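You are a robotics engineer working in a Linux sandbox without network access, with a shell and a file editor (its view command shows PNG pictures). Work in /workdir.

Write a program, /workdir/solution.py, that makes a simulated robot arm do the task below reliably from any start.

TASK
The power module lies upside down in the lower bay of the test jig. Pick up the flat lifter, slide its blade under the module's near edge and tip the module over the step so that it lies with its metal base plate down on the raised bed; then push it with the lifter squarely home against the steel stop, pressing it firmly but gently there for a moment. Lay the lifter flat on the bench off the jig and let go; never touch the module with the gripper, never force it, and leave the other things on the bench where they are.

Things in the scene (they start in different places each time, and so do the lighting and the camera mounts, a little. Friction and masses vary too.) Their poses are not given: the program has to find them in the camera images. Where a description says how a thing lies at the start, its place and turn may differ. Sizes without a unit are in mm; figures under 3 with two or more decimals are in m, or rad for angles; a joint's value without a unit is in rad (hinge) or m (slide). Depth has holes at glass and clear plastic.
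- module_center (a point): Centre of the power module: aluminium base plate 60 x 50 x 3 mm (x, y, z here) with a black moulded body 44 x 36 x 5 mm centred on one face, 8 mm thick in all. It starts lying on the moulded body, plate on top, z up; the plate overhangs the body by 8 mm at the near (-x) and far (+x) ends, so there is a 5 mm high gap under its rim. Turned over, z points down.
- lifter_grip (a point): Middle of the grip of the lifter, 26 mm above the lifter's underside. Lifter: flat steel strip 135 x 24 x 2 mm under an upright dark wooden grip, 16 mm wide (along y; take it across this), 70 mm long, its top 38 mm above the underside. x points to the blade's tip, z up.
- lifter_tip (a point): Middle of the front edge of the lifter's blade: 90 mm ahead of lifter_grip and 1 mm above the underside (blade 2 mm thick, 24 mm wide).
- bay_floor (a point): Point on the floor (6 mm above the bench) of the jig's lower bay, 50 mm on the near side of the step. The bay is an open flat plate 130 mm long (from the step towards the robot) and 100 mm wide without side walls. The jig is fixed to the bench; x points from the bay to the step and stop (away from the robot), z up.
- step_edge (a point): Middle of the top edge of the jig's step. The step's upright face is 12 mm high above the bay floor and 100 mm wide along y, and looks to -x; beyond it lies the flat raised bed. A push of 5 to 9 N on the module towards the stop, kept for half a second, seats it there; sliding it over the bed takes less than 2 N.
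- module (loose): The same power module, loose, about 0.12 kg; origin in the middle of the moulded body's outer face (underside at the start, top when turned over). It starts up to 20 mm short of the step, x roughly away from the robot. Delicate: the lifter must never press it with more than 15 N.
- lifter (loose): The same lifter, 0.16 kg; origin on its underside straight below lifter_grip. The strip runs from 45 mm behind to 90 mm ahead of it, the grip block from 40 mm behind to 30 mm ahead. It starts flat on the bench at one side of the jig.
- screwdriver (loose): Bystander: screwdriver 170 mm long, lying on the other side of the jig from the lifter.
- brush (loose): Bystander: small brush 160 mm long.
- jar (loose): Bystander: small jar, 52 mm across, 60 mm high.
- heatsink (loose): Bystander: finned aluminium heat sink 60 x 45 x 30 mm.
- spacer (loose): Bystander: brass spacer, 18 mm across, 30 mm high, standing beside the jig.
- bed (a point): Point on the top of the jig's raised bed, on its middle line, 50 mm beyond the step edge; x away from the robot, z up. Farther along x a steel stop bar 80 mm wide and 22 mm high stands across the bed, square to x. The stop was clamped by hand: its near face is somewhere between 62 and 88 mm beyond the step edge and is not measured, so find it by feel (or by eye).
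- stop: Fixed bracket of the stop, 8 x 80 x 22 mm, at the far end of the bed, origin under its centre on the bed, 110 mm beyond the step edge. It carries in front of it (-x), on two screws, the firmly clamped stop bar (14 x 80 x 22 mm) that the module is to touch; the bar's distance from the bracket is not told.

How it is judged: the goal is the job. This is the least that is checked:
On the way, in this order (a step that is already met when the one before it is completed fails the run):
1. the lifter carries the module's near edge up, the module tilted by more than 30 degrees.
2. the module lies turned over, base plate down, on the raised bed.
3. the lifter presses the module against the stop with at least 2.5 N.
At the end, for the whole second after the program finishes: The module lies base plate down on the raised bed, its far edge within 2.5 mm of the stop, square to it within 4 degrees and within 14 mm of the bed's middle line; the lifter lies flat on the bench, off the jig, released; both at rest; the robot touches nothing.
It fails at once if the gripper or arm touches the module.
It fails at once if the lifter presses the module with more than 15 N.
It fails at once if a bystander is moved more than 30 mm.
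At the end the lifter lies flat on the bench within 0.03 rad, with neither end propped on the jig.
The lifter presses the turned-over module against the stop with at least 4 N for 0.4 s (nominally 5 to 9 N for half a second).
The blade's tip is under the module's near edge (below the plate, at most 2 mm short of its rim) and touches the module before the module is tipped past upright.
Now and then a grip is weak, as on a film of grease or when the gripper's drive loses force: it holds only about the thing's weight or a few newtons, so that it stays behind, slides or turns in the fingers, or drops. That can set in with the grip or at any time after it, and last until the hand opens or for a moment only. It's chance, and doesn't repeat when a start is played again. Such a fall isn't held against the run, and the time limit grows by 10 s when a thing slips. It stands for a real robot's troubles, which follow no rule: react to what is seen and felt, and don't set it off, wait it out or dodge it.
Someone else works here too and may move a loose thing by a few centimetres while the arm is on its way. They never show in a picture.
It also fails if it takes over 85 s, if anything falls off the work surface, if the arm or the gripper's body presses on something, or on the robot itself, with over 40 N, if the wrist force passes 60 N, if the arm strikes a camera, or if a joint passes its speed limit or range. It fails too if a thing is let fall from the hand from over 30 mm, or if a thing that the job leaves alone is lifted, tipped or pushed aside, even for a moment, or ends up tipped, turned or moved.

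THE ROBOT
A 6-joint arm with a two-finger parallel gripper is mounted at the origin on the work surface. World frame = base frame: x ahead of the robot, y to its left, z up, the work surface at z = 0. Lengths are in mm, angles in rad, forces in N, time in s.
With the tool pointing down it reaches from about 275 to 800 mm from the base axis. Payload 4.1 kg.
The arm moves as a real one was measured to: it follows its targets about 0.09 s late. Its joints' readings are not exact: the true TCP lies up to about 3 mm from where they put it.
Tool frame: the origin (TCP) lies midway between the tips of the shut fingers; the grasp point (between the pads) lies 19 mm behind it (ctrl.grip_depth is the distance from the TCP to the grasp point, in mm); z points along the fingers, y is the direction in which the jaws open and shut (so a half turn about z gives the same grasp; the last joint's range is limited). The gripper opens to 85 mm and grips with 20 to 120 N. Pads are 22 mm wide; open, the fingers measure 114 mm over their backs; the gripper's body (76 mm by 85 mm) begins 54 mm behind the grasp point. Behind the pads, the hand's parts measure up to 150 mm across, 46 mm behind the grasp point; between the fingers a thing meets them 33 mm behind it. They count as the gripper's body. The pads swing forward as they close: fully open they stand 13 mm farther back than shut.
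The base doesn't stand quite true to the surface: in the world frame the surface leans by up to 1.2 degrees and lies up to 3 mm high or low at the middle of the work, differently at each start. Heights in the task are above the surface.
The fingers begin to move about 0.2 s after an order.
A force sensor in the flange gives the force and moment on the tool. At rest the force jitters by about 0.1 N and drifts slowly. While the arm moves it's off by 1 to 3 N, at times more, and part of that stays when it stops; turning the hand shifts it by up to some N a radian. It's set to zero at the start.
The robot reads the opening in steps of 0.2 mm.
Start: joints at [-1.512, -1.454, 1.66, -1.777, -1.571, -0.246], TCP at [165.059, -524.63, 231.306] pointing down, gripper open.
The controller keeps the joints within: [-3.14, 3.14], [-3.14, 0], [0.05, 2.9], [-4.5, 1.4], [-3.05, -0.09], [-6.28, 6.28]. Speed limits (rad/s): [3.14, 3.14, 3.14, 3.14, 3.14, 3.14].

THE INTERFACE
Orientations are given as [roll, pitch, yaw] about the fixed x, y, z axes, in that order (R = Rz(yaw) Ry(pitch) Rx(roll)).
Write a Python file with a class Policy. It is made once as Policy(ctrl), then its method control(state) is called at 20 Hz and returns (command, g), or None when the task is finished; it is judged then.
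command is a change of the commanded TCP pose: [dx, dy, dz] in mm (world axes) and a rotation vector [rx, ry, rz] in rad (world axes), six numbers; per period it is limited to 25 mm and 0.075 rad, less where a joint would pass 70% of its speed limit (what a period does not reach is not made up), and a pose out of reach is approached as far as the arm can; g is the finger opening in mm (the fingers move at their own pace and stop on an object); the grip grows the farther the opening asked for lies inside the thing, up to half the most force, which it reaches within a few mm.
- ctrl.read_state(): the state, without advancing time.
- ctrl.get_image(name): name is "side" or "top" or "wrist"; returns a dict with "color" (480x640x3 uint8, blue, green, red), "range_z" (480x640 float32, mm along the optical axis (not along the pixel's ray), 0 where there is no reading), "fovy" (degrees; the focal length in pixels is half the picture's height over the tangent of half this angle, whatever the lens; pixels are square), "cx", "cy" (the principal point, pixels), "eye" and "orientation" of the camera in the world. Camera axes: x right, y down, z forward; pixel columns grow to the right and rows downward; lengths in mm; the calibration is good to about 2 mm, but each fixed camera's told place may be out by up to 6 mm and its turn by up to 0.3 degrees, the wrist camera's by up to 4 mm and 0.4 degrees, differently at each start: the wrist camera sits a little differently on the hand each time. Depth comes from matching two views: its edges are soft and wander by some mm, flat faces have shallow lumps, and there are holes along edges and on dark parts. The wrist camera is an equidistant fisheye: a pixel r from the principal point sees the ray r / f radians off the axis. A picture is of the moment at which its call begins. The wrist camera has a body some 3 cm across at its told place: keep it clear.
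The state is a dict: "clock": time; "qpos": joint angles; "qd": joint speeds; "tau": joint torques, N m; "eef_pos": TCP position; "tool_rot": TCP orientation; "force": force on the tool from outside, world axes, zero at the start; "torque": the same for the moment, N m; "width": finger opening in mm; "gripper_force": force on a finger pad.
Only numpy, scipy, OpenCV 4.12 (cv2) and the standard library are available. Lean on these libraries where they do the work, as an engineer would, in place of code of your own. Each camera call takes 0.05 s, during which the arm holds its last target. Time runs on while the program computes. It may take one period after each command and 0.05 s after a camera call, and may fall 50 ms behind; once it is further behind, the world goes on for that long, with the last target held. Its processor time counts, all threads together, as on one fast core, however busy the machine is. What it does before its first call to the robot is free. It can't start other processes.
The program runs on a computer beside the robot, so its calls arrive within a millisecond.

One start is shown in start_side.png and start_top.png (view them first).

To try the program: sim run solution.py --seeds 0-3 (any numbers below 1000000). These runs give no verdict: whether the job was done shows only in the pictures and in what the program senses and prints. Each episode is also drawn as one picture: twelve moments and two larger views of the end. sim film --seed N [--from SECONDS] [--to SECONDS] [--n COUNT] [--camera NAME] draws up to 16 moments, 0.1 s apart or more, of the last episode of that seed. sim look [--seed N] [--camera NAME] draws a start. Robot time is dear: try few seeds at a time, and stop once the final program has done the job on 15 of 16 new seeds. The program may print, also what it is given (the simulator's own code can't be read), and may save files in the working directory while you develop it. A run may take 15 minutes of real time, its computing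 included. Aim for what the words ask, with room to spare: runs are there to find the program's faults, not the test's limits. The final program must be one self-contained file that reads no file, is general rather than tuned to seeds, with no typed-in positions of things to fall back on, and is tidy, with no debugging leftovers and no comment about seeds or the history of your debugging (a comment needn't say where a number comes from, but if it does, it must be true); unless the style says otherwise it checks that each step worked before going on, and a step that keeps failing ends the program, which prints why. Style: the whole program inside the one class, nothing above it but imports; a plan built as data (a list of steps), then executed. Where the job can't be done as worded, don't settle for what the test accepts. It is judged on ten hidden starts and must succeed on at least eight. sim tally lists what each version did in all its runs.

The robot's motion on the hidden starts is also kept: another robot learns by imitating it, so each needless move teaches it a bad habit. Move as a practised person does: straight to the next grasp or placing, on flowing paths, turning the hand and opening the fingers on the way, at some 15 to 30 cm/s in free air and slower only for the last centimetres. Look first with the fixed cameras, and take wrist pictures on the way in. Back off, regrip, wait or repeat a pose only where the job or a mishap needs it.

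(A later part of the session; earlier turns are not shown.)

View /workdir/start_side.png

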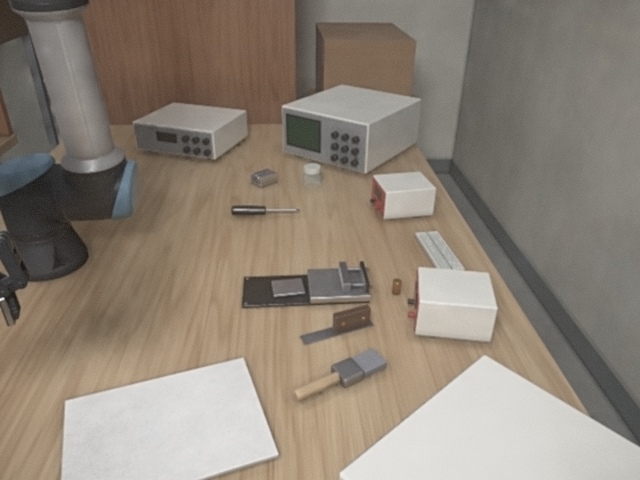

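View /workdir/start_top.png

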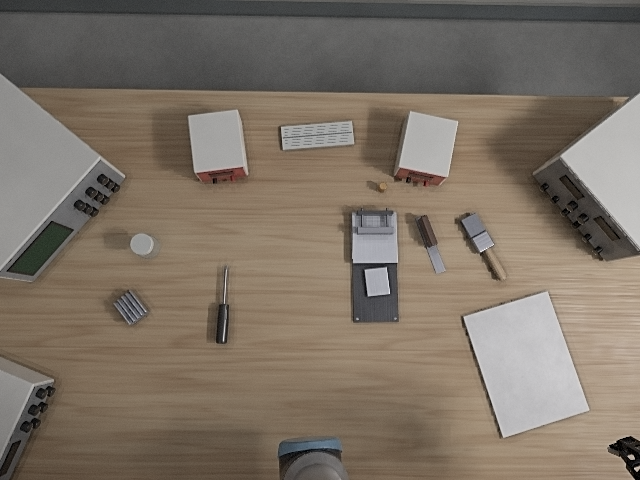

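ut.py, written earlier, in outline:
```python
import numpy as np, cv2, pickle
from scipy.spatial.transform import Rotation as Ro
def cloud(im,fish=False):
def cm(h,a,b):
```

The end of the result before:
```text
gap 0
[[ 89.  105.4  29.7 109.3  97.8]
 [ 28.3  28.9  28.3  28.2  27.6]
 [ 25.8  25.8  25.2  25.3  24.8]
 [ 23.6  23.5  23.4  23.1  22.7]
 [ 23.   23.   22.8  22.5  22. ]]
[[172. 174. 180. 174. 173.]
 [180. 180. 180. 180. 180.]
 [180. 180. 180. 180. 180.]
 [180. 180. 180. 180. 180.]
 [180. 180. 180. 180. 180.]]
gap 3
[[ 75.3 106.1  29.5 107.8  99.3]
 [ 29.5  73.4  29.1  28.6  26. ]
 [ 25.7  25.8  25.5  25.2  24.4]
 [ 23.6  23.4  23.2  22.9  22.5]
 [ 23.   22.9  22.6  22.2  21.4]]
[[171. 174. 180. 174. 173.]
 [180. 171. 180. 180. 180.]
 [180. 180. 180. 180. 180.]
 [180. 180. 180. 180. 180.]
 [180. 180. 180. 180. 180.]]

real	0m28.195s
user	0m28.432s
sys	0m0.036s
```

```bash
cd /workdir; cat > t4.py <<'E'
from ut import *
for fn in ('log/e463.pkl','log/e541.pkl'):
    log,ims,(B,o,step,ja,*_)=pickle.load(open(fn,'rb'))
    J=B@Ro.from_euler('z',ja).as_matrix();g=lambda k:np.array([l[1][k] for l in log]);t=g('clock');F=g('force')@J;T=g('torque')@J
    i=[l[0] for l in log].index('back')
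    z=slice(i-50,i-15);on=slice(i-7,i)
    f=F[on].mean(0)-F[z].mean(0);m=T[on].mean(0)-T[z].mean(0)
    for L in (220,240,260,280):
        lx=90*np.cos(.1)-(L+13)*np.sin(.1);lz=-(L+13)*np.cos(.1)-9
        print(L,f,m,(m[1]*1e3+lx*f[2])/lz)
    print(np.c_[t,F[:,0],F[:,2],T[:,1],[l[2]@J[:,0] for l in log],g('eef_pos')@J[:,0]][i-16:i].round(2))
# UR5e flange position from the joints
q=log[0][1]['qpos'];M=np.eye(4)
for th,d,a,al in zip(q,[162.5,0,0,133.3,99.7,99.6],[0,-425,-392.2,0,0,0],[np.pi/2,0,0,np.pi/2,-np.pi/2,0]):
    c,s=np.cos(th),np.sin(th);M=M@np.array([[c,-s*np.cos(al),s*np.sin(al),a*c],[s,c*np.cos(al),-c*np.sin(al),a*s],[0,np.sin(al),np.cos(al),d],[0,0,0,1]])
print(M[:3,3],log[0][1]['eef_pos'])
E
python3 t4.py
```

```text
220 [-11.03738349  -0.37652477   5.87008218] [-0.13774441  2.84306092 -0.02444619] -13.420685883678761
240 [-11.03738349  -0.37652477   5.87008218] [-0.13774441  2.84306092 -0.02444619] -12.351430710744323
260 [-11.03738349  -0.37652477   5.87008218] [-0.13774441  2.84306092 -0.02444619] -11.43381863862074
280 [-11.03738349  -0.37652477   5.87008218] [-0.13774441  2.84306092 -0.02444619] -10.637726406279098
[[ 2.2180e+01 -5.7000e+00 -1.0700e+00  5.0000e-02  3.9873e+02  3.9772e+02]
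 [ 2.2220e+01 -5.6000e+00 -1.4800e+00  4.0000e-02  3.9906e+02  3.9809e+02]
 [ 2.2280e+01 -5.8700e+00 -1.3700e+00  6.0000e-02  3.9940e+02  3.9841e+02]
 [ 2.2320e+01 -5.5300e+00 -1.3300e+00  6.0000e-02  3.9973e+02  3.9876e+02]
 [ 2.2380e+01 -6.3400e+00 -6.9000e-01  3.1000e-01  4.0006e+02  3.9906e+02]
 [ 2.2420e+01 -8.5300e+00 -3.0000e-02  9.3000e-01  4.0039e+02  3.9921e+02]
 [ 2.2480e+01 -1.1960e+01  1.9900e+00  1.8300e+00  4.0039e+02  3.9928e+02]
 [ 2.2520e+01 -1.5190e+01  3.8900e+00  2.5800e+00  4.0039e+02  3.9935e+02]
 [ 2.2580e+01 -1.6330e+01  4.7800e+00  2.8000e+00  4.0039e+02  3.9936e+02]
 [ 2.2620e+01 -1.6080e+01  4.8600e+00  2.8500e+00  4.0039e+02  3.9935e+02]
 [ 2.2680e+01 -1.6220e+01  4.7300e+00  2.8400e+00  4.0039e+02  3.9936e+02]
 [ 2.2720e+01 -1.6320e+01  4.5300e+00  2.8600e+00  4.0039e+02  3.9936e+02]
 [ 2.2780e+01 -1.6220e+01  4.5500e+00  2.8400e+00  4.0039e+02  3.9937e+02]
 [ 2.2820e+01 -1.6350e+01  4.4500e+00  2.8400e+00  4.0039e+02  3.9936e+02]
 [ 2.2880e+01 -1.6490e+01  4.8500e+00  2.8200e+00  4.0039e+02  3.9937e+02]
 [ 2.2920e+01 -1.6090e+01  4.9200e+00  2.8500e+00  4.0039e+02  3.9937e+02]]
220 [-9.07136136 -0.0652783   5.02608869] [-0.13223446  2.38669905  0.01158961] -11.293472421962042
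240 [-9.07136136 -0.0652783   5.02608869] [-0.13223446  2.38669905  0.01158961] -10.393035099657258
260 [-9.07136136 -0.0652783   5.02608869] [-0.13223446  2.38669905  0.01158961] -9.620298920256829
280 [-9.07136136 -0.0652783   5.02608869] [-0.13223446  2.38669905  0.01158961] -8.949896591474925
[[ 2.3200e+01  2.2800e+00 -1.1500e+00 -1.8000e-01  4.6645e+02  4.6550e+02]
 [ 2.3250e+01  2.1000e+00 -1.1400e+00 -1.8000e-01  4.6679e+02  4.6584e+02]
 [ 2.3300e+01  2.2300e+00 -1.1000e+00 -1.9000e-01  4.6712e+02  4.6615e+02]
 [ 2.3350e+01  1.9000e+00 -1.1000e+00 -1.7000e-01  4.6745e+02  4.6649e+02]
 [ 2.3400e+01  1.2100e+00 -1.0400e+00  7.0000e-02  4.6778e+02  4.6679e+02]
 [ 2.3450e+01 -3.7000e-01  3.0000e-02  5.1000e-01  4.6811e+02  4.6704e+02]
 [ 2.3500e+01 -3.6900e+00  1.5500e+00  1.2400e+00  4.6811e+02  4.6721e+02]
 [ 2.3550e+01 -5.9400e+00  3.3100e+00  1.9500e+00  4.6811e+02  4.6734e+02]
 [ 2.3600e+01 -6.8800e+00  3.5900e+00  2.1400e+00  4.6811e+02  4.6738e+02]
 [ 2.3650e+01 -7.3300e+00  3.6500e+00  2.2000e+00  4.6811e+02  4.6736e+02]
 [ 2.3700e+01 -7.1300e+00  3.4800e+00  2.2000e+00  4.6811e+02  4.6737e+02]
 [ 2.3750e+01 -7.0800e+00  3.6300e+00  2.2000e+00  4.6811e+02  4.6736e+02]
 [ 2.3800e+01 -7.1100e+00  3.6600e+00  2.2100e+00  4.6811e+02  4.6737e+02]
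 [ 2.3850e+01 -7.0700e+00  3.7200e+00  2.2100e+00  4.6811e+02  4.6736e+02]
 [ 2.3900e+01 -7.0700e+00  3.6500e+00  2.2300e+00  4.6811e+02  4.6736e+02]
 [ 2.3950e+01 -7.0000e+00  3.6700e+00  2.2300e+00  4.6811e+02  4.6735e+02]]
[-164.36434861  524.55762144  404.54924624] [ 165.07037475 -524.61492356  231.29025001]
```

```bash
cd /workdir; cat > solution.py <<'E'
from collections import deque, namedtuple

import cv2
import numpy as np
from numpy.linalg import inv, norm
from scipy import ndimage
from scipy.optimize import least_squares
from scipy.spatial import cKDTree
from scipy.spatial.transform import Rotation
from scipy.special import expit


class Policy:
    """Turns the power module over with the lifter and seats it against the stop.

    Units are mm, rad, N and s. Frames are 4x4 matrices given in the bench frame (z = 0 on the
    surface). The hand frame is the tool frame turned so that z is up; its x points to the wrist
    camera, which therefore looks down on the blade. The jig frame and the module frame lie at
    bench level, under the middle of the step edge and of the module.
    """

    Step = namedtuple("Step", "name needed act check")
    View = namedtuple("View", "pose depth color focal centre fisheye rays")
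    # A level top face, centred on y = 0; its outline is where the surface falls by `drop`.
    Face = namedtuple("Face", "back front half_width height drop")

    class Fault(Exception):
        """A step went wrong."""

    PERIOD = 0.05
    TRIES = 4
    FLOOR, BED = 6.0, 18.0
    BLADE, GRIP = Face(30, 90, 12, 2, 1.0), Face(-40, 30, 8, 38, 4.0)
    LIFTER = (BLADE, GRIP)
    JIG = (Face(-130, 0, 50, FLOOR, 2.5), Face(0, 58, 50, BED, 2.5))
    UPSIDE_DOWN = (Face(-30, 30, 25, FLOOR + 8, 2.5),)
    TURNED = (Face(-30, 30, 25, BED + 3, 1.5), Face(-22, 22, 18, BED + 8, 2.5))
    TIP = np.array([90.0, 0, 0, 1])     # lower front edge of the blade, lifter frame
    MOMENT_CENTRE = np.array([0, 0, 272.0, 1])  # the point the moment refers to, hand frame
    MAP_CORNER, MAP_CELL, MAP_SHAPE = np.array([220.0, -480.0]), 2.5, (250, 384)

    OPEN, SHUT = 40.0, 5.0
    NOSE_DOWN = 0.08                    # keeps the lifter's heel clear while the tip works
    UNDER_RIM = FLOOR + 1.1             # height of the blade's tip for sliding under
    OVER_RIM = BED + 4.4                # ... and for pushing the turned module by its body
    TRAVEL, NEAR, PUSH, CREEP = 270.0, 160.0, 50.0, 6.0
    TURN_RATE = 1.3
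    SEATING_FORCE, STIFFNESS = 6.8, 7.0

    def __init__(self, ctrl):
        self.ctrl = ctrl
        self.plan = [
            self.Step("survey the bench", lambda: self.jig is None,
                      self.survey, lambda: self.jig is not None),
            self.Step("pick up the lifter", lambda: self.in_hand is None and not self.finished(),
                      self.pick_up, lambda: self.in_hand is not None),
            self.Step("carry it to the module", lambda: not self.seated,
                      self.carry_to_module, lambda: self.module is not None),
            self.Step("centre the module", lambda: not self.seated and not self.centred(),
                      self.centre_module, self.centred),
            self.Step("slide the blade under", lambda: not self.turned,
                      self.slide_under, lambda: abs(self.tip()[0] + 52) < 4),
            self.Step("tip the module over", lambda: not self.turned,
                      self.tip_over, lambda: self.turned),
            self.Step("push it home", lambda: not self.seated,
                      self.push_home, lambda: self.seated),
            self.Step("lay the lifter down", lambda: self.in_hand is not None,
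                      self.lay_down, self.finished),
        ]
        self.rays = {}
        self.bench = np.eye(4)          # the bench frame in the world
        self.jig = self.stop_x = self.clutter = None
        self.lifter = None              # its frame while it lies loose
        self.in_hand = None             # its frame in the hand while it is held
        self.first_hold = None          # ... and as first seen after the grasp
        self.module = None              # its frame in the jig frame
        self.turned = self.seated = self.slipped = False
        self.opening = 85.0
        self.time, self.strokes = 0.0, []
        self.wrenches, self.zero = deque(maxlen=8), None

        self.state = ctrl.read_state()
        self.sent = self.hand_in_world()
        self.rest = self.coordinates(self.sent)
        self.camera_in_hand = inv(self.sent) @ self.look("wrist").pose
        self.script = self.execute()

    # ------------------------------------------------------------------ running the plan

    def control(self, state):
        self.state = state
        self.wrenches.append(np.r_[state["force"], state["torque"]])
        try:
            next(self.script)
        except StopIteration:
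            return None
        self.time += self.PERIOD
        target = self.bench @ self.frame(*self.commanded())
        shift = target[:3, 3] - self.sent[:3, 3]
        turn = Rotation.from_matrix(target[:3, :3] @ self.sent[:3, :3].T).as_rotvec()
        command = np.r_[shift, turn] / max(1.0, norm(shift) / 24, norm(turn) / 0.074)
        self.sent[:3, 3] += command[:3]
        self.sent[:3, :3] = Rotation.from_rotvec(command[3:]).as_matrix() @ self.sent[:3, :3]
        return command, self.opening

    def execute(self):
        """Runs the steps still needed; after a fault, recovers and takes the plan up again."""
        failures = dict.fromkeys((step.name for step in self.plan), 0)
        while True:
            try:
                for step in self.plan:
                    if step.needed():
                        yield from step.act()
                        self.require(step.check(), "the result is not as it should be")
                print(f"Done after {self.state['clock']:.1f} s.")
                return
            except self.Fault as fault:
                print(f"At {self.state['clock']:.1f} s, could not {step.name}: {fault}.")
                failures[step.name] += 1
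            giving_up = failures[step.name] >= self.TRIES
            self.slipped |= giving_up
            yield from self.recover()
            if giving_up:
                print(f"Stopped: '{step.name}' failed {self.TRIES} times.")
                return

    def require(self, condition, reason):
        if not condition:
            raise self.Fault(reason)

    def centred(self):
        return abs(self.module[1, 3]) < 11

    def finished(self):
        """The module is home and the lifter lies flat on the bench, off the jig."""
        if not self.seated or self.in_hand is not None or self.lifter is None:
            return False
        x, y = self.apply(inv(self.jig) @ self.lifter, self.spine())[:, :2].T
        return self.lifter[2, 2] > np.cos(0.025) and not np.any((abs(x + 6) < 138) & (abs(y) < 64))

    # ------------------------------------------------------------------ the steps

    def survey(self):
        """Finds the bench plane, the jig, the stop, the lifter and the clutter from above."""
        yield
        view = self.look("top")
        level = self.bench_plane(self.cloud(view, 4)[0])
        self.bench = self.bench @ level
        self.rest = self.coordinates(inv(self.bench) @ self.sent)
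        heights, woodness = self.plan_view(view._replace(pose=inv(level) @ view.pose), 1)
        self.jig, self.stop_x = self.find_jig(heights, woodness)
        taken = (abs(cv2.GaussianBlur(heights, (0, 0), 1.0)) > 5) | (woodness < 0.45)
        self.clutter = np.c_[self.cells(taken), heights[taken]]
        self.lifter = next(iter(self.lifter_candidates(heights, woodness)), None)
        if self.lifter is not None:
            gaps = cKDTree(self.apply(self.lifter, self.spine())[:, :2]).query(self.clutter[:, :2])[0]
            self.clutter = self.clutter[gaps > 21]

    def pick_up(self):
        """Flows in over the lifter, correcting from wrist pictures, and closes on its grip."""
        if self.lifter is None:
            yield from self.search_lifter()
            if self.finished():
                return
        self.opening = self.OPEN
        on_grip, above = self.frame(2, 0, 12), self.frame(2, 0, 115)
        self.move(self.lifter @ above, self.TRAVEL)
        yield from self.follow(early=0.3)
        self.sight_lifter()
        self.move(self.lifter @ above, self.NEAR)
        for _ in range(self.TRIES):
            self.move(self.lifter @ on_grip, self.NEAR)
            yield from self.follow(until=lambda: self.hand()[2, 3] < self.lifter[2, 3] + 92)
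            expected = self.lifter
            self.sight_lifter()
            if norm(self.apply(self.lifter - expected, [[-20, 0, 30], [20, 0, 30]]), axis=1).max() < 8:
                break
            self.halt()
            self.move(self.lifter @ self.frame(2, 0, 75), self.NEAR)
            yield from self.follow()
        else:
            raise self.Fault("the lifter does not stay put")
        self.move(self.lifter @ on_grip, self.NEAR)
        yield from self.follow(early=0.1)
        self.opening = self.SHUT
        yield from self.wait(1.2, lambda: self.state["gripper_force"] > 45 or self.state["width"] < 9)
        self.require(12 < self.state["width"] < 19, "the fingers did not close on the grip")
        self.require(self.state["gripper_force"] > 30, "the grip is weak")
        x, _, z, _, pitch, _ = self.coordinates(inv(self.hand()) @ self.lifter)
        self.in_hand, self.first_hold = self.frame(x, 0, z, pitch=pitch), None
        self.lifter = None
        if self.on_jig():
            self.move(self.frame(*self.goal()) @ self.frame(-15, 0, 1), self.PUSH)
            yield from self.follow(early=0.1)

    def carry_to_module(self):
        """Brings the blade to the jig and measures the jig and the module from there."""
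        if self.turned and self.module is not None:
            stations = [(self.module[0, 3] - 42, 45), (-45, 60), (0, 60)]
        else:
            stations = [(-85, 42), (-45, 75)]
        self.module = None
        for x, z in stations:
            yield from self.carry(self.blade_at(x, 0, z), early=0.15)
            self.sight_work()
            if self.module is not None:
                return

    def centre_module(self):
        """Pushes a module that lies far off the middle line sideways with the blade's side."""
        x, y = self.module[:2, 3]
        side, z = np.sign(y), self.OVER_RIM if self.turned else self.UNDER_RIM
        x += 14
        yield from self.carry(self.blade_at(x, y + 43 * side, z + 18), early=0.15)
        self.move(self.blade_at(x, y + 43 * side, z), self.PUSH)
        yield from self.follow(early=0.1)
        self.move(self.blade_at(x, 31 * side, z), self.PUSH)
        yield from self.follow()
        self.move(self.blade_at(x - 10, 44 * side, z), self.NEAR)
        yield from self.follow(early=0.05)
        self.move(self.blade_at(x - 20, 44 * side, z + 22), self.NEAR)
        yield from self.follow(early=0.1)
        yield from self.carry_to_module()
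        self.require(self.module is not None, "the module is not to be seen")

    def slide_under(self):
        """Slides the tip under the rim and pushes the module on until it meets the step."""
        yield from self.line_up(-38, self.UNDER_RIM)
        y = self.module[1, 3]
        self.move(self.blade_at(-56, y, self.UNDER_RIM), self.PUSH)
        yield from self.follow(early=0.15)
        yield from self.creep(self.jig[:3, 0], 9, lambda: self.push_force() > 1.5)

    def tip_over(self):
        """Carries the near edge along its arc until the module falls onto the bed."""
        start = self.tip()
        origin = self.rim_point(0)
        duration, ramp, sweep = 1.9, 0.45, np.radians(114)
        self.rest = self.goal()
        for tick in range(1, round(duration / self.PERIOD) + 1):
            angle = sweep * self.progress(tick * self.PERIOD, duration, ramp)
            dx, dz = self.rim_point(angle) - origin
            entering = np.exp(-angle / 0.03)
            x = start[0] + dx - 3.5 * (1 - entering)
            z = (origin[1] + dz) * (1 - entering) + start[2] * entering
            self.rest = self.coordinates(self.blade_at(x, start[1], z))
            yield from self.wait(self.PERIOD)
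            if tick in (8, 18):
                self.check_hold(self.look("wrist"))
        self.zero = None
        self.move(self.blade_at(-38, start[1], 42), self.NEAR)
        yield from self.follow(early=0.15)
        self.sight_work()
        self.require(self.module is not None, "the module is not to be seen")

    def push_home(self):
        """Pushes the module to the stop, finds that by feel and presses for a moment."""
        yield from self.line_up(-35, self.OVER_RIM)
        x, y = self.module[:2, 3]
        slow_from = max(np.clip(self.stop_x - 5, 60, 83) - 52, x - 24)
        drift = 0.1 * (slow_from - x + 24)
        self.move(self.blade_at(slow_from, y - np.clip(y, -drift, drift), self.OVER_RIM), self.PUSH)
        yield from self.follow(early=0.15)
        ahead = self.jig[:3, 0]
        yield from self.creep(ahead, 40 - slow_from, lambda: self.push_force() > 1.5)
        contact, held = self.tip()[0], 0.0
        self.rest[:3] += ahead * 0.5
        yield from self.wait(0.15)
        for _ in range(50):
            force = self.push_force()
            held = held + self.PERIOD if 5.2 < force < 8.8 else 0.0
            if held > 0.6 or self.tip()[0] > contact + 4:
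                break
            self.rest[:3] += ahead * 0.2 * (self.SEATING_FORCE - force) / self.STIFFNESS
            yield from self.wait(self.PERIOD)
        self.check_hold(self.look("wrist"))
        self.require(held > 0.6, "the pressing force did not build up")
        self.move(self.blade_at(contact - 16, self.tip()[1], self.OVER_RIM + 4), self.NEAR)
        yield from self.follow(early=0.05)
        self.zero = None
        view = self.sight_work()
        self.note_clutter(view)
        self.require(self.turned and self.module is not None, "the module is not to be seen")
        x, y, _, _, _, yaw = self.coordinates(self.module)
        self.seated = abs(x - 22 - contact) < 2.5 and abs(y) < 13 and abs(yaw) < 0.06
        print(f"Pressed with {force:.1f} N at {x + 30:.1f} mm from the step (seen: "
              f"{self.stop_x:.1f}); {y:.1f} mm off the middle, {np.degrees(yaw):.1f} deg askew.")

    def lay_down(self):
        """Sets the lifter flat on the nearest free place, lets go and lifts the hand away."""
        place = self.free_place()
        yield from self.carry(self.frame(z=22) @ place @ inv(self.in_hand), early=0.25)
        view = self.look("wrist")
        self.check_hold(view)
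        ground = self.probe(view, place, self.grid(40, 110, -50, 50, 5, 0))[:, 2]
        place = self.frame(z=np.nanmedian(np.where(abs(ground) < 9, ground, np.nan))) @ place
        self.move(self.frame(z=1) @ place @ inv(self.in_hand), self.NEAR)
        yield from self.follow(early=0.2)
        weight = self.mean_wrench()[2]
        yield from self.follow(early=0.05)
        yield from self.creep(np.array([0, 0, -1.0]), 8, lambda: self.state["force"][2] > weight + 2.5)
        yield from self.let_go()
        self.sight_lifter()
        yield from self.follow()

    # ------------------------------------------------------------------ parts of steps

    def line_up(self, behind, height):
        """Lowers the tip to a height behind the module, with a last look on the way down."""
        def entry(z):
            x, y, _, _, _, yaw = self.coordinates(self.module)
            return self.blade_at(x + behind * np.cos(yaw), y + behind * np.sin(yaw), z, yaw)

        if self.tip(self.goal())[0] > self.module[0, 3] + behind + 6:
            self.move(entry(self.tip(self.goal())[2]), self.NEAR)
            yield from self.follow(early=0.25)
        self.move(entry(height + 3), self.NEAR)
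        yield from self.follow(early=0.1)
        turned = self.turned
        self.sight_work()
        self.require(self.module is not None and self.turned == turned, "lost sight of the module")
        self.move(entry(height), self.PUSH)
        yield from self.follow(early=0.05)
        self.zero = self.wrenches[-1]
        self.move(entry(height) @ self.in_hand @ self.frame(x=0) @ inv(self.in_hand), self.PUSH)

    def rim_point(self, angle):
        """(x, z) of the blade's tip that holds the module by its rim, tilted against the step."""
        along = np.array([-np.cos(angle), np.sin(angle)])
        across = np.array([-np.sin(angle), -np.cos(angle)])
        if angle < np.pi / 2:
            corner = np.array([0, max(3 * np.cos(angle), 8 * np.cos(angle) - 8 * np.sin(angle))])
        else:
            corner = np.array([0, self.BED - self.FLOOR]) - (self.BED - self.FLOOR) * along
        reach = 55.5 + np.sin(angle)
        return corner + reach * along + 3 * across + [0, self.FLOOR - 2]

    def carry(self, target, early):
        """Takes the held lifter to a hand pose in one arch, just clear of what lies between."""
        start, end = self.goal(), self.coordinates(target)
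        path = [self.frame(*q) @ self.in_hand for q in np.linspace(start, end, 25)]
        swept = np.vstack([self.apply(pose, self.spine()) for pose in path])
        loose = self.clutter[~self.over_jig(self.clutter)]
        below = loose[cKDTree(swept[:, :2]).query(loose[:, :2])[0] < 32, 2]
        beside = loose[cKDTree([pose[:2, 3] for pose in path]).query(loose[:, :2])[0] < 85, 2]
        x, y = self.apply(inv(self.jig), swept)[:, :2].T
        over_stop = np.any((x > self.stop_x - 15) & (x < 150) & (abs(y) < 62))
        clear = max(below.max(initial=0), beside.max(initial=0) - 40, 40 if over_stop else 24) + 14
        cruise = max(clear - self.in_hand[2, 3], end[2])
        if cruise > start[2] + 8:
            self.move(self.frame(*start[:2], cruise, *start[3:]), self.NEAR)
            yield from self.follow(early=0.2 if below.size else 0.3)
        if self.first_hold is None:
            self.check_hold(self.look("wrist"))
        self.move(self.frame(*end[:2], cruise, *end[3:]), self.TRAVEL)
        if cruise > end[2]:
            yield from self.follow(early=0.3)
            self.move(target, self.NEAR)
        yield from self.follow(early=early)

    def let_go(self):
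        """Opens the fingers and starts the hand on its way up."""
        self.lifter = None if self.in_hand is None else self.hand() @ self.in_hand
        self.in_hand, self.zero, self.slipped = None, None, False
        self.opening = self.OPEN
        yield from self.wait(1.0, lambda: self.state["width"] > 27)
        self.move(self.frame(z=90) @ self.frame(*self.goal()), self.NEAR)
        yield from self.follow(early=0.3)

    def search_lifter(self):
        """Looks for a lost lifter from overhead, then with the wrist camera from higher up."""
        candidates = self.lifter_candidates(*self.plan_view(self.look("top"), 1))
        if candidates:
            self.lifter = candidates[0]
            return
        x, y, _, _, _, yaw = self.goal()
        self.move(self.frame(x, y, 200, yaw=yaw), self.TRAVEL)
        yield from self.follow()
        self.sight_lifter()

    def recover(self):
        """Gets clear of the work; a lifter that has slipped is put down for a fresh grasp."""
        self.halt()
        self.zero = None
        try:
            if self.in_hand is not None:
                self.in_hand = self.find_hold(self.look("wrist"))
            if self.in_hand is not None and self.on_jig():
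                x, y, z = self.tip()
                back = 14 if self.turned else max(14, x + 78)
                self.move(self.frame(*(self.jig[:3, :3] @ [-back, 0, 2])) @ self.hand(), self.PUSH)
                yield from self.follow()
            if self.in_hand is not None and self.slipped:
                yield from self.lay_down()
            elif self.in_hand is None and self.jig is not None and self.hand()[2, 3] < 100:
                yield from self.let_go()
                self.sight_lifter()
                yield from self.follow()
        except self.Fault as fault:
            print(f"While recovering: {fault}.")
            self.halt()

    # ------------------------------------------------------------------ motion
    # The commanded pose is a resting pose plus smooth strokes, which may overlap in time.

    def move(self, target, speed):
        goal = self.goal()
        change = self.coordinates(target) - goal
        short_way = (change[5] + np.pi) % (2 * np.pi) - np.pi
        if abs(short_way) < 0.8:
            change[5] = short_way
        cruise = max(norm(change[:3]) / speed, norm(change[3:]) / self.TURN_RATE, 0.12)
        ramp = min(max(cruise, np.sqrt(norm(change[:3]) / 700)), 0.45)
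        self.strokes.append((self.time, max(cruise, ramp) + ramp, ramp, change))

    @staticmethod
    def progress(t, duration, ramp):
        """Share of a stroke done at time t: steady speed between two raised-cosine ramps."""
        def ramped(t):
            rising = np.clip(t, 0, ramp)
            return (rising - ramp / np.pi * np.sin(np.pi * rising / ramp)) / 2 + max(t - ramp, 0)

        return (ramped(t) - ramped(t - duration + ramp)) / (duration - ramp)

    def commanded(self):
        return self.rest + sum(change * self.progress(self.time - start, duration, ramp)
                               for start, duration, ramp, change in self.strokes)

    def goal(self):
        return self.rest + sum(stroke[3] for stroke in self.strokes)

    def halt(self):
        self.rest, self.strokes = self.commanded(), []

    def follow(self, early=0.0, until=lambda: False):
        """Follows the strokes until `early` seconds before the last one ends."""
        end = max((start + duration for start, duration, _, _ in self.strokes), default=0)
        yield from self.wait(end - early - self.time, until)

    def wait(self, duration, until=lambda: False):
        end = self.time + duration
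        while self.time < end - 1e-6 and not until():
            yield
            self.watch()
        if all(self.time >= start + length for start, length, _, _ in self.strokes):
            self.halt()

    def creep(self, direction, distance, touched):
        """Advances slowly until contact is felt, then holds the place where it was felt."""
        for _ in range(round(distance / self.CREEP / self.PERIOD)):
            if touched():
                self.halt()
                self.rest[:3] += direction * ((self.hand()[:3, 3] - self.rest[:3]) @ direction)
                return
            self.rest[:3] += direction * self.CREEP * self.PERIOD
            yield from self.wait(self.PERIOD)
        self.check_hold(self.look("wrist"))
        raise self.Fault("no contact was felt")

    def blade_at(self, x, y, z, yaw=0.0):
        """The hand pose that puts the blade's tip at a point of the jig frame."""
        tip = self.jig @ self.frame(x, y, z, pitch=self.NOSE_DOWN, yaw=yaw)
        return tip @ self.frame(*-self.TIP[:3]) @ inv(self.in_hand)

    # ------------------------------------------------------------------ feeling

    def hand_in_world(self):
        return self.frame(*self.state["eef_pos"], *self.state["tool_rot"]) @ self.frame(roll=np.pi)

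    def hand(self):
        return inv(self.bench) @ self.hand_in_world()

    def tip(self, coordinates=None):
        """The blade's tip in the jig frame, as the hand is now or at the given coordinates."""
        hand = self.hand() if coordinates is None else self.frame(*coordinates)
        return (inv(self.jig) @ hand @ self.in_hand @ self.TIP)[:3]

    def on_jig(self):
        x, y, z = self.tip()
        return -100 < x < 90 and abs(y) < 60 and z < 70

    def mean_wrench(self):
        return np.mean(self.wrenches, axis=0)

    def push_force(self):
        """Forward push of the tip, from the pitch moment, which is steadier than the force."""
        change = self.wrenches[-1] - self.zero
        force, moment = change.reshape(2, 3) @ (self.bench @ self.jig)[:3, :3]
        lever = self.tip() - (inv(self.jig) @ self.hand() @ self.MOMENT_CENTRE)[:3]
        return -(1000 * moment[1] + lever[0] * force[2]) / lever[2]

    def watch(self):
        """Raises a fault when the lifter is lost or the hand meets something."""
        if self.in_hand is not None and self.state["width"] < 11:
            self.in_hand = None
            raise self.Fault("the lifter has left the fingers")
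        if self.zero is not None:
            self.require(self.push_force() < 10.5, "the blade met resistance")
        elif self.in_hand is not None or self.opening == self.OPEN:
            self.require(norm((self.wrenches[-1] - self.mean_wrench())[:3]) < 14, "the hand hit something")

    # ------------------------------------------------------------------ wrist pictures

    def sight_lifter(self):
        """Measures the loose lifter, looking round for it if it is not where it was."""
        view = self.look("wrist")
        guess, self.lifter = self.lifter, None
        if guess is not None:
            self.lifter = self.fit_lifter(view, guess)
        if self.lifter is None:
            for guess in self.lifter_candidates(*self.plan_view(view, 2))[:3]:
                for way_round in (0, np.pi):
                    if self.lifter is None:
                        turn = self.frame(-5, yaw=way_round) @ self.frame(5)
                        self.lifter = self.fit_lifter(view, guess @ turn)
        self.require(self.lifter is not None, "the lifter is not to be seen")

    def fit_lifter(self, view, guess):
        pose = self.fit_outline(view, self.fit_level(view, guess, [self.GRIP], 14, False), [self.GRIP], 14)
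        for reach in (6, 4):
            pose = self.fit_outline(view, self.fit_level(view, pose, self.LIFTER, reach), self.LIFTER, reach)
        seen = self.support(view, pose, [self.GRIP]) > 0.5 and self.support(view, pose, [self.BLADE]) > 0.4
        return pose if seen else None

    def measure_hold(self, view, guess):
        """The lifter's frame in the hand, or None if it is not near the guess."""
        hand = view.pose @ inv(self.camera_in_hand)
        pose = self.fit_level(view, hand @ guess, self.LIFTER, 5)
        pose = self.fit_level(view, self.fit_outline(view, pose, self.LIFTER, 7), self.LIFTER, 2)
        return inv(hand) @ pose if self.support(view, pose, [self.BLADE]) > 0.5 else None

    def check_hold(self, view):
        """Raises a fault if the lifter has moved in the fingers."""
        hold = self.measure_hold(view, self.in_hand)
        reference = self.in_hand if self.first_hold is None else self.first_hold
        moved = None if hold is None else ((hold - reference) @ self.TIP)[[0, 2]]
        if moved is None or norm(moved) > 3:
            self.slipped = True
            raise self.Fault("the lifter has slipped in the fingers")
        if self.zero is None:
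            self.in_hand = hold
        if self.first_hold is None:
            self.first_hold = hold

    def find_hold(self, view):
        """Searches the ways the lifter can have slid and turned between the pads."""
        hand = view.pose @ inv(self.camera_in_hand)
        pivot = self.frame(z=19)
        spine = np.array([[x, 0, 38] for x in (12, 19, 26)] + [[x, 0, 2] for x in range(46, 90, 8)])
        guesses = np.array([pivot @ self.frame(x, 0, z, pitch=pitch) @ inv(pivot) @ self.in_hand
                            for pitch in np.arange(-0.5, 0.9, 0.07)
                            for x in range(-24, 13, 6) for z in range(-20, 9, 4)])
        points = np.einsum("nij,kj->nki", guesses[:, :3, :3], spine) + guesses[:, None, :3, 3]
        misfit = np.fmin(norm(self.probe(view, hand, points) - points, axis=2), 8).mean(axis=1)
        for guess in [self.in_hand, *guesses[np.argsort(misfit)[:4]]]:
            hold = self.measure_hold(view, guess)
            if hold is not None:
                self.slipped |= norm((hold - self.in_hand) @ self.TIP) > 3
                self.first_hold = hold
                return hold
        return None

    def sight_work(self):
        """Measures the lifter in the hand, the jig and the module in one picture."""
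        view = self.look("wrist")
        self.check_hold(view)
        jig = self.jig
        for reach in (14, 4):
            jig = self.fit_outline(view, self.fit_level(view, jig, self.JIG, reach), self.JIG, reach)
        self.require(self.support(view, jig, self.JIG[:1]) > 0.12, "the jig is not to be seen")
        self.jig, self.module = jig, None
        area = self.grid(-140, 90, -56, 56, 2, 0)
        for faces in (self.TURNED, self.UPSIDE_DOWN):
            top = faces[-1]
            level = abs(self.probe(view, jig, area + [0, 0, top.height])[:, 2] - top.height) < 1.5
            x, y = area[ndimage.binary_opening(level.reshape(-1, 57), np.ones((3, 3))).ravel(), :2].T
            if len(x) < 30:
                continue
            pose = jig @ self.frame(x.min() - top.back, (y.min() + y.max()) / 2)
            for reach in (14, 6, 3):
                pose = self.fit_outline(view, pose, faces, reach)
            self.module, self.turned = inv(jig) @ pose, faces is self.TURNED
            break
        return view

    def note_clutter(self, view):
        """Adds what the wrist camera sees on the bench, in case something has been moved."""
        points = self.cloud(view, 4)[0]
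        x, y, z = self.apply(self.camera_in_hand @ inv(view.pose), points).T
        own = (abs(y) < 95) & (x < 60) & (z > -25) | (abs(y) < 25) & (x < 105)
        seen = points[~own & (points[:, 2] > self.jig[2, 3] + 5) & (np.hypot(x, y) < 220)]
        crowded = cKDTree(seen).query(seen, 5)[0][:, -1] < 6
        self.clutter = np.vstack([self.clutter, seen[crowded]])

    def free_place(self):
        """The nearest frame on the bench with room for the lifter and the hand."""
        here = self.coordinates(self.hand() @ self.in_hand)
        level = self.frame(yaw=here[5])[:2, :2]
        spots = here[:2] + self.grid(-300, 300, -300, 300, 10, 0)[:, :2]
        spots = spots[(norm(spots, axis=1) > 330) & (norm(spots, axis=1) < 720)
                      & (spots[:, 0] > 320) & (abs(spots[:, 1]) < 380)]
        spine = spots[:, None] + self.spine()[::3, :2] @ level.T
        fingers = spots[:, None] + np.array([[0, 26], [0, -26]]) @ level.T
        low, tall = cKDTree(self.clutter[:, :2]), cKDTree(self.clutter[self.clutter[:, 2] > 45, :2])
        free = ((low.query(spine, distance_upper_bound=40)[0].min(axis=1) > 34)
                & (low.query(fingers, distance_upper_bound=40)[0].min(axis=1) > 30)
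                & (tall.query(spots, distance_upper_bound=120)[0] > 105))
        self.require(free.any(), "there is no free place on the bench")
        x, y = spots[free][norm(spots[free] - here[:2], axis=1).argmin()]
        return self.frame(x, y, self.jig[2, 3], yaw=here[5])

    # ------------------------------------------------------------------ fitting models to depth

    def look(self, name):
        image = self.ctrl.get_image(name)
        focal = 240 / np.tan(np.radians(image["fovy"]) / 2)
        centre = np.array([image["cx"], image["cy"]])
        if name not in self.rays:
            flat = (np.dstack(np.meshgrid(np.arange(640), np.arange(480))) - centre) / focal
            if name == "wrist":
                angle = norm(flat, axis=2, keepdims=True)
                flat /= np.sinc(angle / np.pi) ** -1 * np.cos(angle)
            self.rays[name] = np.dstack([flat, np.ones((480, 640))])
        depth = cv2.medianBlur(image["range_z"], 3)
        depth[depth <= 0] = np.nan
        pose = inv(self.bench) @ self.frame(*image["eye"], *image["orientation"])
        return self.View(pose, depth, image["color"], focal, centre, name == "wrist", self.rays[name])

    def cloud(self, view, stride):
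        depth = view.depth[::stride, ::stride]
        valid = np.isfinite(depth)
        points = view.rays[::stride, ::stride][valid] * depth[valid, None]
        return self.apply(view.pose, points), view.color[::stride, ::stride][valid]

    def probe(self, view, pose, points):
        """The surface points seen on the rays through `points`, all in the frame `pose`."""
        seen = self.apply(inv(view.pose) @ pose, points)
        off_axis = norm(seen[..., :2], axis=-1) + 1e-9
        scale = np.arctan2(off_axis, seen[..., 2]) / off_axis if view.fisheye else 1 / seen[..., 2]
        pixels = view.centre + view.focal * scale[..., None] * seen[..., :2]
        depth = ndimage.map_coordinates(view.depth, [pixels[..., 1], pixels[..., 0]], order=1, cval=np.nan)
        eye = (inv(pose) @ view.pose)[:3, 3]
        return eye + (points - eye) * (depth / seen[..., 2])[..., None]

    def face_points(self, faces):
        return np.vstack([self.grid(face.back + 4, face.front - 4, 4 - face.half_width, face.half_width - 4,
                                    face.half_width / 8 + 1, face.height) for face in faces])

    def support(self, view, pose, faces):
        """The share of the faces that is seen where the pose puts it."""
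        points = self.face_points(faces)
        return np.mean(abs(self.probe(view, pose, points)[:, 2] - points[:, 2]) < 0.9)

    def fit_level(self, view, pose, faces, reach, tilt=True):
        """Corrects a pose's height and tilt so that the faces lie in the surface seen."""
        points = self.face_points(faces)
        seen = self.probe(view, pose, points)
        errors = seen[:, 2] - points[:, 2]
        near = abs(errors) < reach
        if near.sum() < 15:
            return pose
        errors, terms = errors[near], np.c_[np.ones(near.sum()), seen[near, :2]]
        heights = np.arange(-reach, reach, 0.5)
        plane = np.array([heights[(abs(errors - heights[:, None]) < 1.2).sum(axis=1).argmax()], 0, 0])
        for tolerance in (2.5, 2.5, 1.5, 0.8) if tilt else ():
            good = abs(terms @ plane - errors) < tolerance
            if good.sum() > 10:
                plane = np.linalg.lstsq(terms[good], errors[good], rcond=None)[0]
        pivot = self.frame(z=points[near, 2].mean())
        return pose @ pivot @ self.frame(z=plane[0], roll=plane[2], pitch=-plane[1]) @ inv(pivot)

    def fit_outline(self, view, pose, faces, reach):
        """Corrects a pose's place and yaw so that the faces end where the surface falls away."""
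        marks = []
        for back, front, half, height, drop in faces:
            marks += [(x, side * half, height, 0, side, drop)
                      for x in np.arange(back + 4, front - 3, 3) for side in (-1, 1)]
            marks += [(x, y, height, side, 0, drop)
                      for y in np.arange(3 - half, half - 2, 2) for x, side in ((back, -1), (front, 1))]
        marks = np.array(marks, float)
        points, normals, drop = marks[:, :3], np.c_[marks[:, 3:5], np.zeros(len(marks))], marks[:, 5:]
        offsets = np.arange(-reach - 4, reach, 0.5)
        rise = self.probe(view, pose, points[:, None] + offsets[:, None] * normals[:, None])[..., 2]
        rise -= points[:, 2:]
        on_face = abs(rise) < np.maximum(0.6 * drop, 0.9)
        edge = on_face[:, :-8] & on_face[:, 3:-5] & ~(rise[:, 7:-1] < -drop) & (rise[:, 8:] < -drop)
        where = offsets[8:] - 0.25
        found = edge.any(axis=1)
        if found.sum() < 8:
            return pose
        shifts = where[np.where(edge, abs(where), np.inf).argmin(axis=1)][found]
        (x, y, _), (nx, ny, _) = points[found].T, normals[found].T
        terms = np.vstack([np.c_[nx, ny, (x * ny - y * nx) / 50], 0.1 * np.eye(3)])
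        shifts = np.r_[shifts, 0, 0, 0]
        dx, dy, turn = least_squares(lambda p: terms @ p - shifts, np.zeros(3), lambda p: terms.copy(),
                                     loss="soft_l1", f_scale=0.5, ftol=1e-3).x
        return pose @ self.frame(dx, dy, yaw=turn / 50)

    # ------------------------------------------------------------------ plan views

    def bench_plane(self, points):
        x, y, z = points.T
        points = points[(x > 200) & (x < 800) & (abs(y) < 500) & (abs(z) < 25)]
        terms, good = np.c_[np.ones(len(points)), points[:, :2]], slice(None)
        for tolerance in (8, 5, 4, 3, 3):
            plane = np.linalg.lstsq(terms[good], points[good, 2], rcond=None)[0]
            good = abs(terms @ plane - points[:, 2]) < tolerance
        return self.frame(z=plane[0], roll=plane[2], pitch=-plane[1])

    def plan_view(self, view, stride):
        """Maps of the height and of how wood-coloured the surface is (bench 1, grey 0)."""
        points, colors = self.cloud(view, stride)
        cells = np.round((points[:, :2] - self.MAP_CORNER) / self.MAP_CELL).astype(int)
        inside = np.all((cells >= 0) & (cells < self.MAP_SHAPE), axis=1)
        if view.fisheye:
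            inside &= points[:, 2] < self.hand()[2, 3] - 12
        index = np.ravel_multi_index(cells[inside].T, self.MAP_SHAPE)
        count, height, blue, red = (
            cv2.GaussianBlur(np.bincount(index, values[inside], np.prod(self.MAP_SHAPE))
                             .reshape(self.MAP_SHAPE), (0, 0), 0.6)
            for values in (np.ones(len(points)), points[:, 2], colors[:, 0], colors[:, 2]))
        height, woodness = height / (count + 1e-9), (red - blue) / (red + blue + 1e-9)
        seen = count > 0.05
        return (height - np.median(height[seen])) * seen, woodness / np.median(woodness[seen])

    def cells(self, mask):
        return np.argwhere(mask) * self.MAP_CELL + self.MAP_CORNER

    def sample(self, image, pose, points):
        cells = (self.apply(pose, points)[:, :2] - self.MAP_CORNER) / self.MAP_CELL
        return ndimage.map_coordinates(image, cells.T, order=1, mode="nearest")

    def find_jig(self, heights, woodness):
        """Matches the jig's relief and grey outline; returns its frame and the stop's distance."""
        def looks(x, y, stop):
            def box(back, front, half):
                return expit((x - back) / 1.5) * expit((front - x) / 1.5) * expit((half - abs(y)) / 1.5)

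            base = box(-130, 118, 50)
            relief = 6 * base + 12 * box(0, 118, 50) + 22 * (box(stop, stop + 14, 40) + box(106, 114, 40))
            return np.stack([relief / 12, 1 - base], axis=-1)

        maps = np.dstack([np.clip(heights, -5, 45) / 12, np.clip(woodness, 0, 1.1)]).astype(np.float32)
        coarse = cv2.resize(maps, None, fx=0.5, fy=0.5, interpolation=cv2.INTER_AREA)
        x, y = np.mgrid[-145:146:5, -100:101:5]
        matches = []
        for yaw in np.arange(-0.6, 0.61, 0.1):
            template = looks(x * np.cos(yaw) + y * np.sin(yaw), y * np.cos(yaw) - x * np.sin(yaw), 75)
            error, _, (column, row), _ = cv2.minMaxLoc(
                cv2.matchTemplate(coarse, template.astype(np.float32), cv2.TM_SQDIFF))
            matches.append((error, *(self.MAP_CORNER + [5 * row + 146, 5 * column + 101]), yaw))
        points = self.grid(-140, 128, -60, 60, 3, 0)
        points = points[(abs(points[:, 0] + 46) > 44) | (abs(points[:, 1]) > 38)]

        def misfit(p):
            pose = self.frame(p[0], p[1], yaw=p[2])
            seen = np.stack([self.sample(maps[..., i], pose, points) for i in (0, 1)], axis=-1)
            return (seen - looks(points[:, 0], points[:, 1], p[3])).ravel()

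        place = least_squares(misfit, [*min(matches)[1:], 75], x_scale=[1, 1, 0.01, 1], ftol=1e-3).x
        place[3] = min(range(60, 91, 2), key=lambda stop: norm(misfit([*place[:3], stop])))
        fit = least_squares(misfit, place, x_scale=[1, 1, 0.01, 1], ftol=1e-4)
        self.require(np.std(fit.fun) < 0.45, "the jig is not to be seen")
        return self.frame(fit.x[0], fit.x[1], yaw=fit.x[2]), fit.x[3]

    def lifter_candidates(self, heights, woodness):
        """Frames of the ridges that look like the lifter's grip, the likeliest first."""
        labels, count = ndimage.label(heights > 27)
        candidates = []
        for label in np.flatnonzero(np.bincount(labels.ravel())[1:] > 40) + 1:
            ridge = labels == label
            points = self.cells(ridge)
            middle = points.mean(axis=0)
            _, spread, axes = np.linalg.svd(points - middle, full_matrices=False)
            length, width = spread * np.sqrt(12 / len(points))
            top = np.percentile(heights[ridge], 80)
            misfit = abs(length - 68) / 2 + abs(width - 15) + abs(top - 37) / 2 + 8 * (woodness[ridge].mean() < 0.5)
            x, y, _ = self.apply(inv(self.jig), [*middle, 0])
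            if misfit > 22 or (55 < x < 125 and abs(y) < 25):
                continue
            yaw = np.arctan2(axes[0, 1], axes[0, 0])
            poses = [self.frame(*middle, top - 37, yaw=yaw + turn) @ self.frame(5) for turn in (0, np.pi)]
            blade = self.grid(45, 85, -6, 6, 4, 0)
            cues = [np.mean(self.sample(woodness, pose, blade) + abs(self.sample(heights, pose, blade) - 2) / 10)
                    for pose in poses]
            candidates.append((misfit, poses[np.argmin(cues)]))
        return [pose for _, pose in sorted(candidates, key=lambda candidate: candidate[0])]

    def over_jig(self, points):
        x, y = self.apply(inv(self.jig), points)[:, :2].T
        return (abs(x + 6) < 140) & (abs(y) < 62)

    # ------------------------------------------------------------------ geometry

    @staticmethod
    def frame(x=0.0, y=0.0, z=0.0, roll=0.0, pitch=0.0, yaw=0.0):
        pose = np.eye(4)
        pose[:3, :3] = Rotation.from_euler("xyz", [roll, pitch, yaw]).as_matrix()
        pose[:3, 3] = x, y, z
        return pose

    @staticmethod
    def coordinates(pose):
        """x, y, z, roll, pitch, yaw; the yaw on the branch that keeps the last joint in range."""
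        roll, pitch, yaw = Rotation.from_matrix(pose[:3, :3]).as_euler("xyz")
        return np.r_[pose[:3, 3], roll, pitch, yaw - 2 * np.pi * (yaw > 2.8)]

    @staticmethod
    def apply(pose, points):
        return np.asarray(points) @ pose[:3, :3].T + pose[:3, 3]

    @staticmethod
    def grid(x0, x1, y0, y1, spacing, z):
        x, y = np.mgrid[x0:x1 + 0.01:spacing, y0:y1 + 0.01:spacing]
        return np.c_[x.ravel(), y.ravel(), np.full(x.size, float(z))]

    def spine(self):
        """Points along the middle of the lifter's underside."""
        return self.grid(-45, 90, 0, 0, 5, 0)
E
cat > off.py <<'E'
from ut import *
import time,sys
from solution import Policy
np.set_printoptions(precision=3,suppress=True,linewidth=150)
class C:
    def __init__(s,d):s.d=d
    def get_image(s,n):return s.d[n]
    def read_state(s):return s.d['state']
def tm(f,*a):
    t=time.process_time();r=f(*a);print('   [%d ms]'%((time.process_time()-t)*1e3),end=' ');return r
if __name__=='__main__':
  cv2.setNumThreads(1)
  for k in range(8):
    d=pickle.load(open(f'data/c{k}.pkl','rb'));p=Policy(C(d));tm(list,p.survey())
    print(k,p.coordinates(p.jig),round(p.stop_x,1),p.coordinates(p.lifter),len(p.clutter))
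  for fn in ('log/e463.pkl','log/e541.pkl'):
    log,ims,_=pickle.load(open(fn,'rb'));d['top']=ims[0][1];c=C(d);p=Policy(c);list(p.survey());print(p.coordinates(p.jig),p.stop_x,p.coordinates(p.lifter))
    d=dict(d);c.d=d
    for n,im,st in ims[1:]:
        d['wrist']=im;p.state=st;print(n,end=' ')
        try:
            if n in('hi','lo','at'):
                tm(p.sight_lifter);print(p.coordinates(p.lifter));p.lifter=None
                if n!='at':tm(p.sight_lifter);print(p.coordinates(p.lifter))
                L=p.lifter if n!='at' else L
            elif n=='held':
                x,_,z,_,pt,_=p.coordinates(np.linalg.inv(p.hand())@L);p.in_hand=p.frame(x,0,z,pitch=pt);print(p.coordinates(p.in_hand))
            elif n in('up','arc'):tm(p.check_hold,p.look('wrist'));print(p.coordinates(p.in_hand))
            else:
                tm(p.sight_work);print(p.coordinates(p.in_hand),p.coordinates(p.jig),'\n      mod',p.turned,p.coordinates(p.module)[[0,1,5]],'tip',p.tip())
        except p.Fault as e:print('FAULT',e)
    tm(p.find_hold,p.look('wrist'));tm(p.note_clutter,p.look('wrist'));print(p.coordinates(tm(p.free_place)))
E
OMP_NUM_THREADS=1 python3 off.py
```

```text
   [254 ms] 0 [635.397  26.656   0.      0.      0.     -0.178] 76.8 [454.592 157.472  -1.334   0.      0.      2.439] 18172
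   [277 ms] 1 [565.826  31.423   0.      0.      0.     -0.218] 83.4 [464.104 261.466  -1.056   0.      0.      2.685] 18121
   [269 ms] 2 [625.513  35.669   0.      0.      0.      0.039] 63.2 [597.457 240.867  -1.137   0.      0.     -2.699] 18124
   [275 ms] 3 [631.869 -50.974   0.      0.      0.      0.192] 67.2 [ 542.265 -227.208   -1.345    0.       0.       0.054] 19129
   [231 ms] 4 [529.72  -36.179   0.      0.      0.     -0.122] 68.0 [ 595.714 -327.843   -1.093    0.       0.      -1.716] 18643
   [232 ms] 5 [620.06  -66.88    0.      0.      0.     -0.175] 76.2 [ 562.715 -207.404   -1.972    0.       0.      -1.802] 18725
   [270 ms] 6 [638.8   -40.048   0.      0.      0.     -0.105] 61.1 [ 640.435 -267.419   -3.638    0.       0.      -2.18 ] 18463
   [262 ms] 7 [628.612   1.315   0.      0.      0.     -0.029] 88.0 [ 448.158 -185.485   -1.008    0.       0.      -0.473] 18691
[565.826  31.423   0.      0.      0.     -0.218] 83.43128362549058 [464.104 261.466  -1.056   0.      0.      2.685]
hi    [13 ms] [463.104 257.167   5.027   0.002  -0.001   2.753]
   [35 ms] [463.07  257.035   5.027   0.002  -0.001   2.752]
lo    [10 ms] [462.387 257.299   4.41    0.004  -0.001   2.746]
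   [33 ms] [462.589 257.266   4.414   0.004  -0.001   2.747]
at    [10 ms] [462.412 258.189   4.002   0.001  -0.001   2.755]
held [-1.042  0.    -8.764  0.    -0.001  0.   ]
up    [5 ms] [-2.875 -0.715 -9.189  0.007 -0.001  0.024]
over    [26 ms] [-2.944 -0.634 -9.113  0.008 -0.     0.022] [559.503  31.984   5.031   0.006   0.002  -0.212] 
      mod False [-37.439   2.018   0.016] tip [-92.541   5.474  57.098]
near    [25 ms] [-2.751 -0.649 -9.134  0.007  0.     0.024] [559.488  31.883   5.129   0.005  -0.003  -0.21 ] 
      mod False [-37.253   2.037   0.022] tip [-92.306   4.685  17.359]
floor    [23 ms] [-1.429 -0.695 -9.102  0.002 -0.007  0.026] [559.364  31.713   4.711   0.007  -0.     -0.209] 
      mod False [-37.262   2.244   0.018] tip [-90.591   5.045   5.885]
step FAULT the lifter has slipped in the fingers
arc    [4 ms] [ 0.028 -0.545 -9.143  0.008  0.001  0.025]
arc FAULT the lifter has slipped in the fingers
flipped    [26 ms] [-2.789 -0.558 -9.18  -0.001  0.     0.019] [559.25   31.817   5.416   0.006  -0.002  -0.206] 
      mod True [ 2.265  1.85  -0.001] tip [20.543  3.181 55.491]
   [39 ms]    [4 ms]    [29 ms] [522.144 148.555   5.416   0.      0.     -0.204]
[631.869 -50.974   0.      0.      0.      0.192] 67.2329358604398 [ 542.265 -227.208   -1.345    0.       0.       0.054]
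hi    [8 ms] [ 542.382 -232.379    5.617   -0.012   -0.004    0.032]
   [29 ms] [ 542.502 -232.356    5.622   -0.012   -0.004    0.032]
lo    [8 ms] [ 542.951 -232.405    5.553   -0.014   -0.002    0.03 ]
   [26 ms] [ 542.928 -232.371    5.554   -0.013   -0.002    0.03 ]
at    [8 ms] [ 542.655 -232.557    5.421   -0.002   -0.003    0.029]
held [ 0.68   0.    -8.156  0.    -0.001  0.   ]
up FAULT the lifter has slipped in the fingers
over FAULT the lifter has slipped in the fingers
near FAULT the lifter has slipped in the fingers
floor FAULT the lifter has slipped in the fingers
step FAULT the lifter has slipped in the fingers
arc FAULT the lifter has slipped in the fingers
arc FAULT the lifter has slipped in the fingers
flipped FAULT the lifter has slipped in the fingers
   [39 ms]    [2 ms]    [28 ms] [534.122  35.7     0.      0.      0.      0.197]
```

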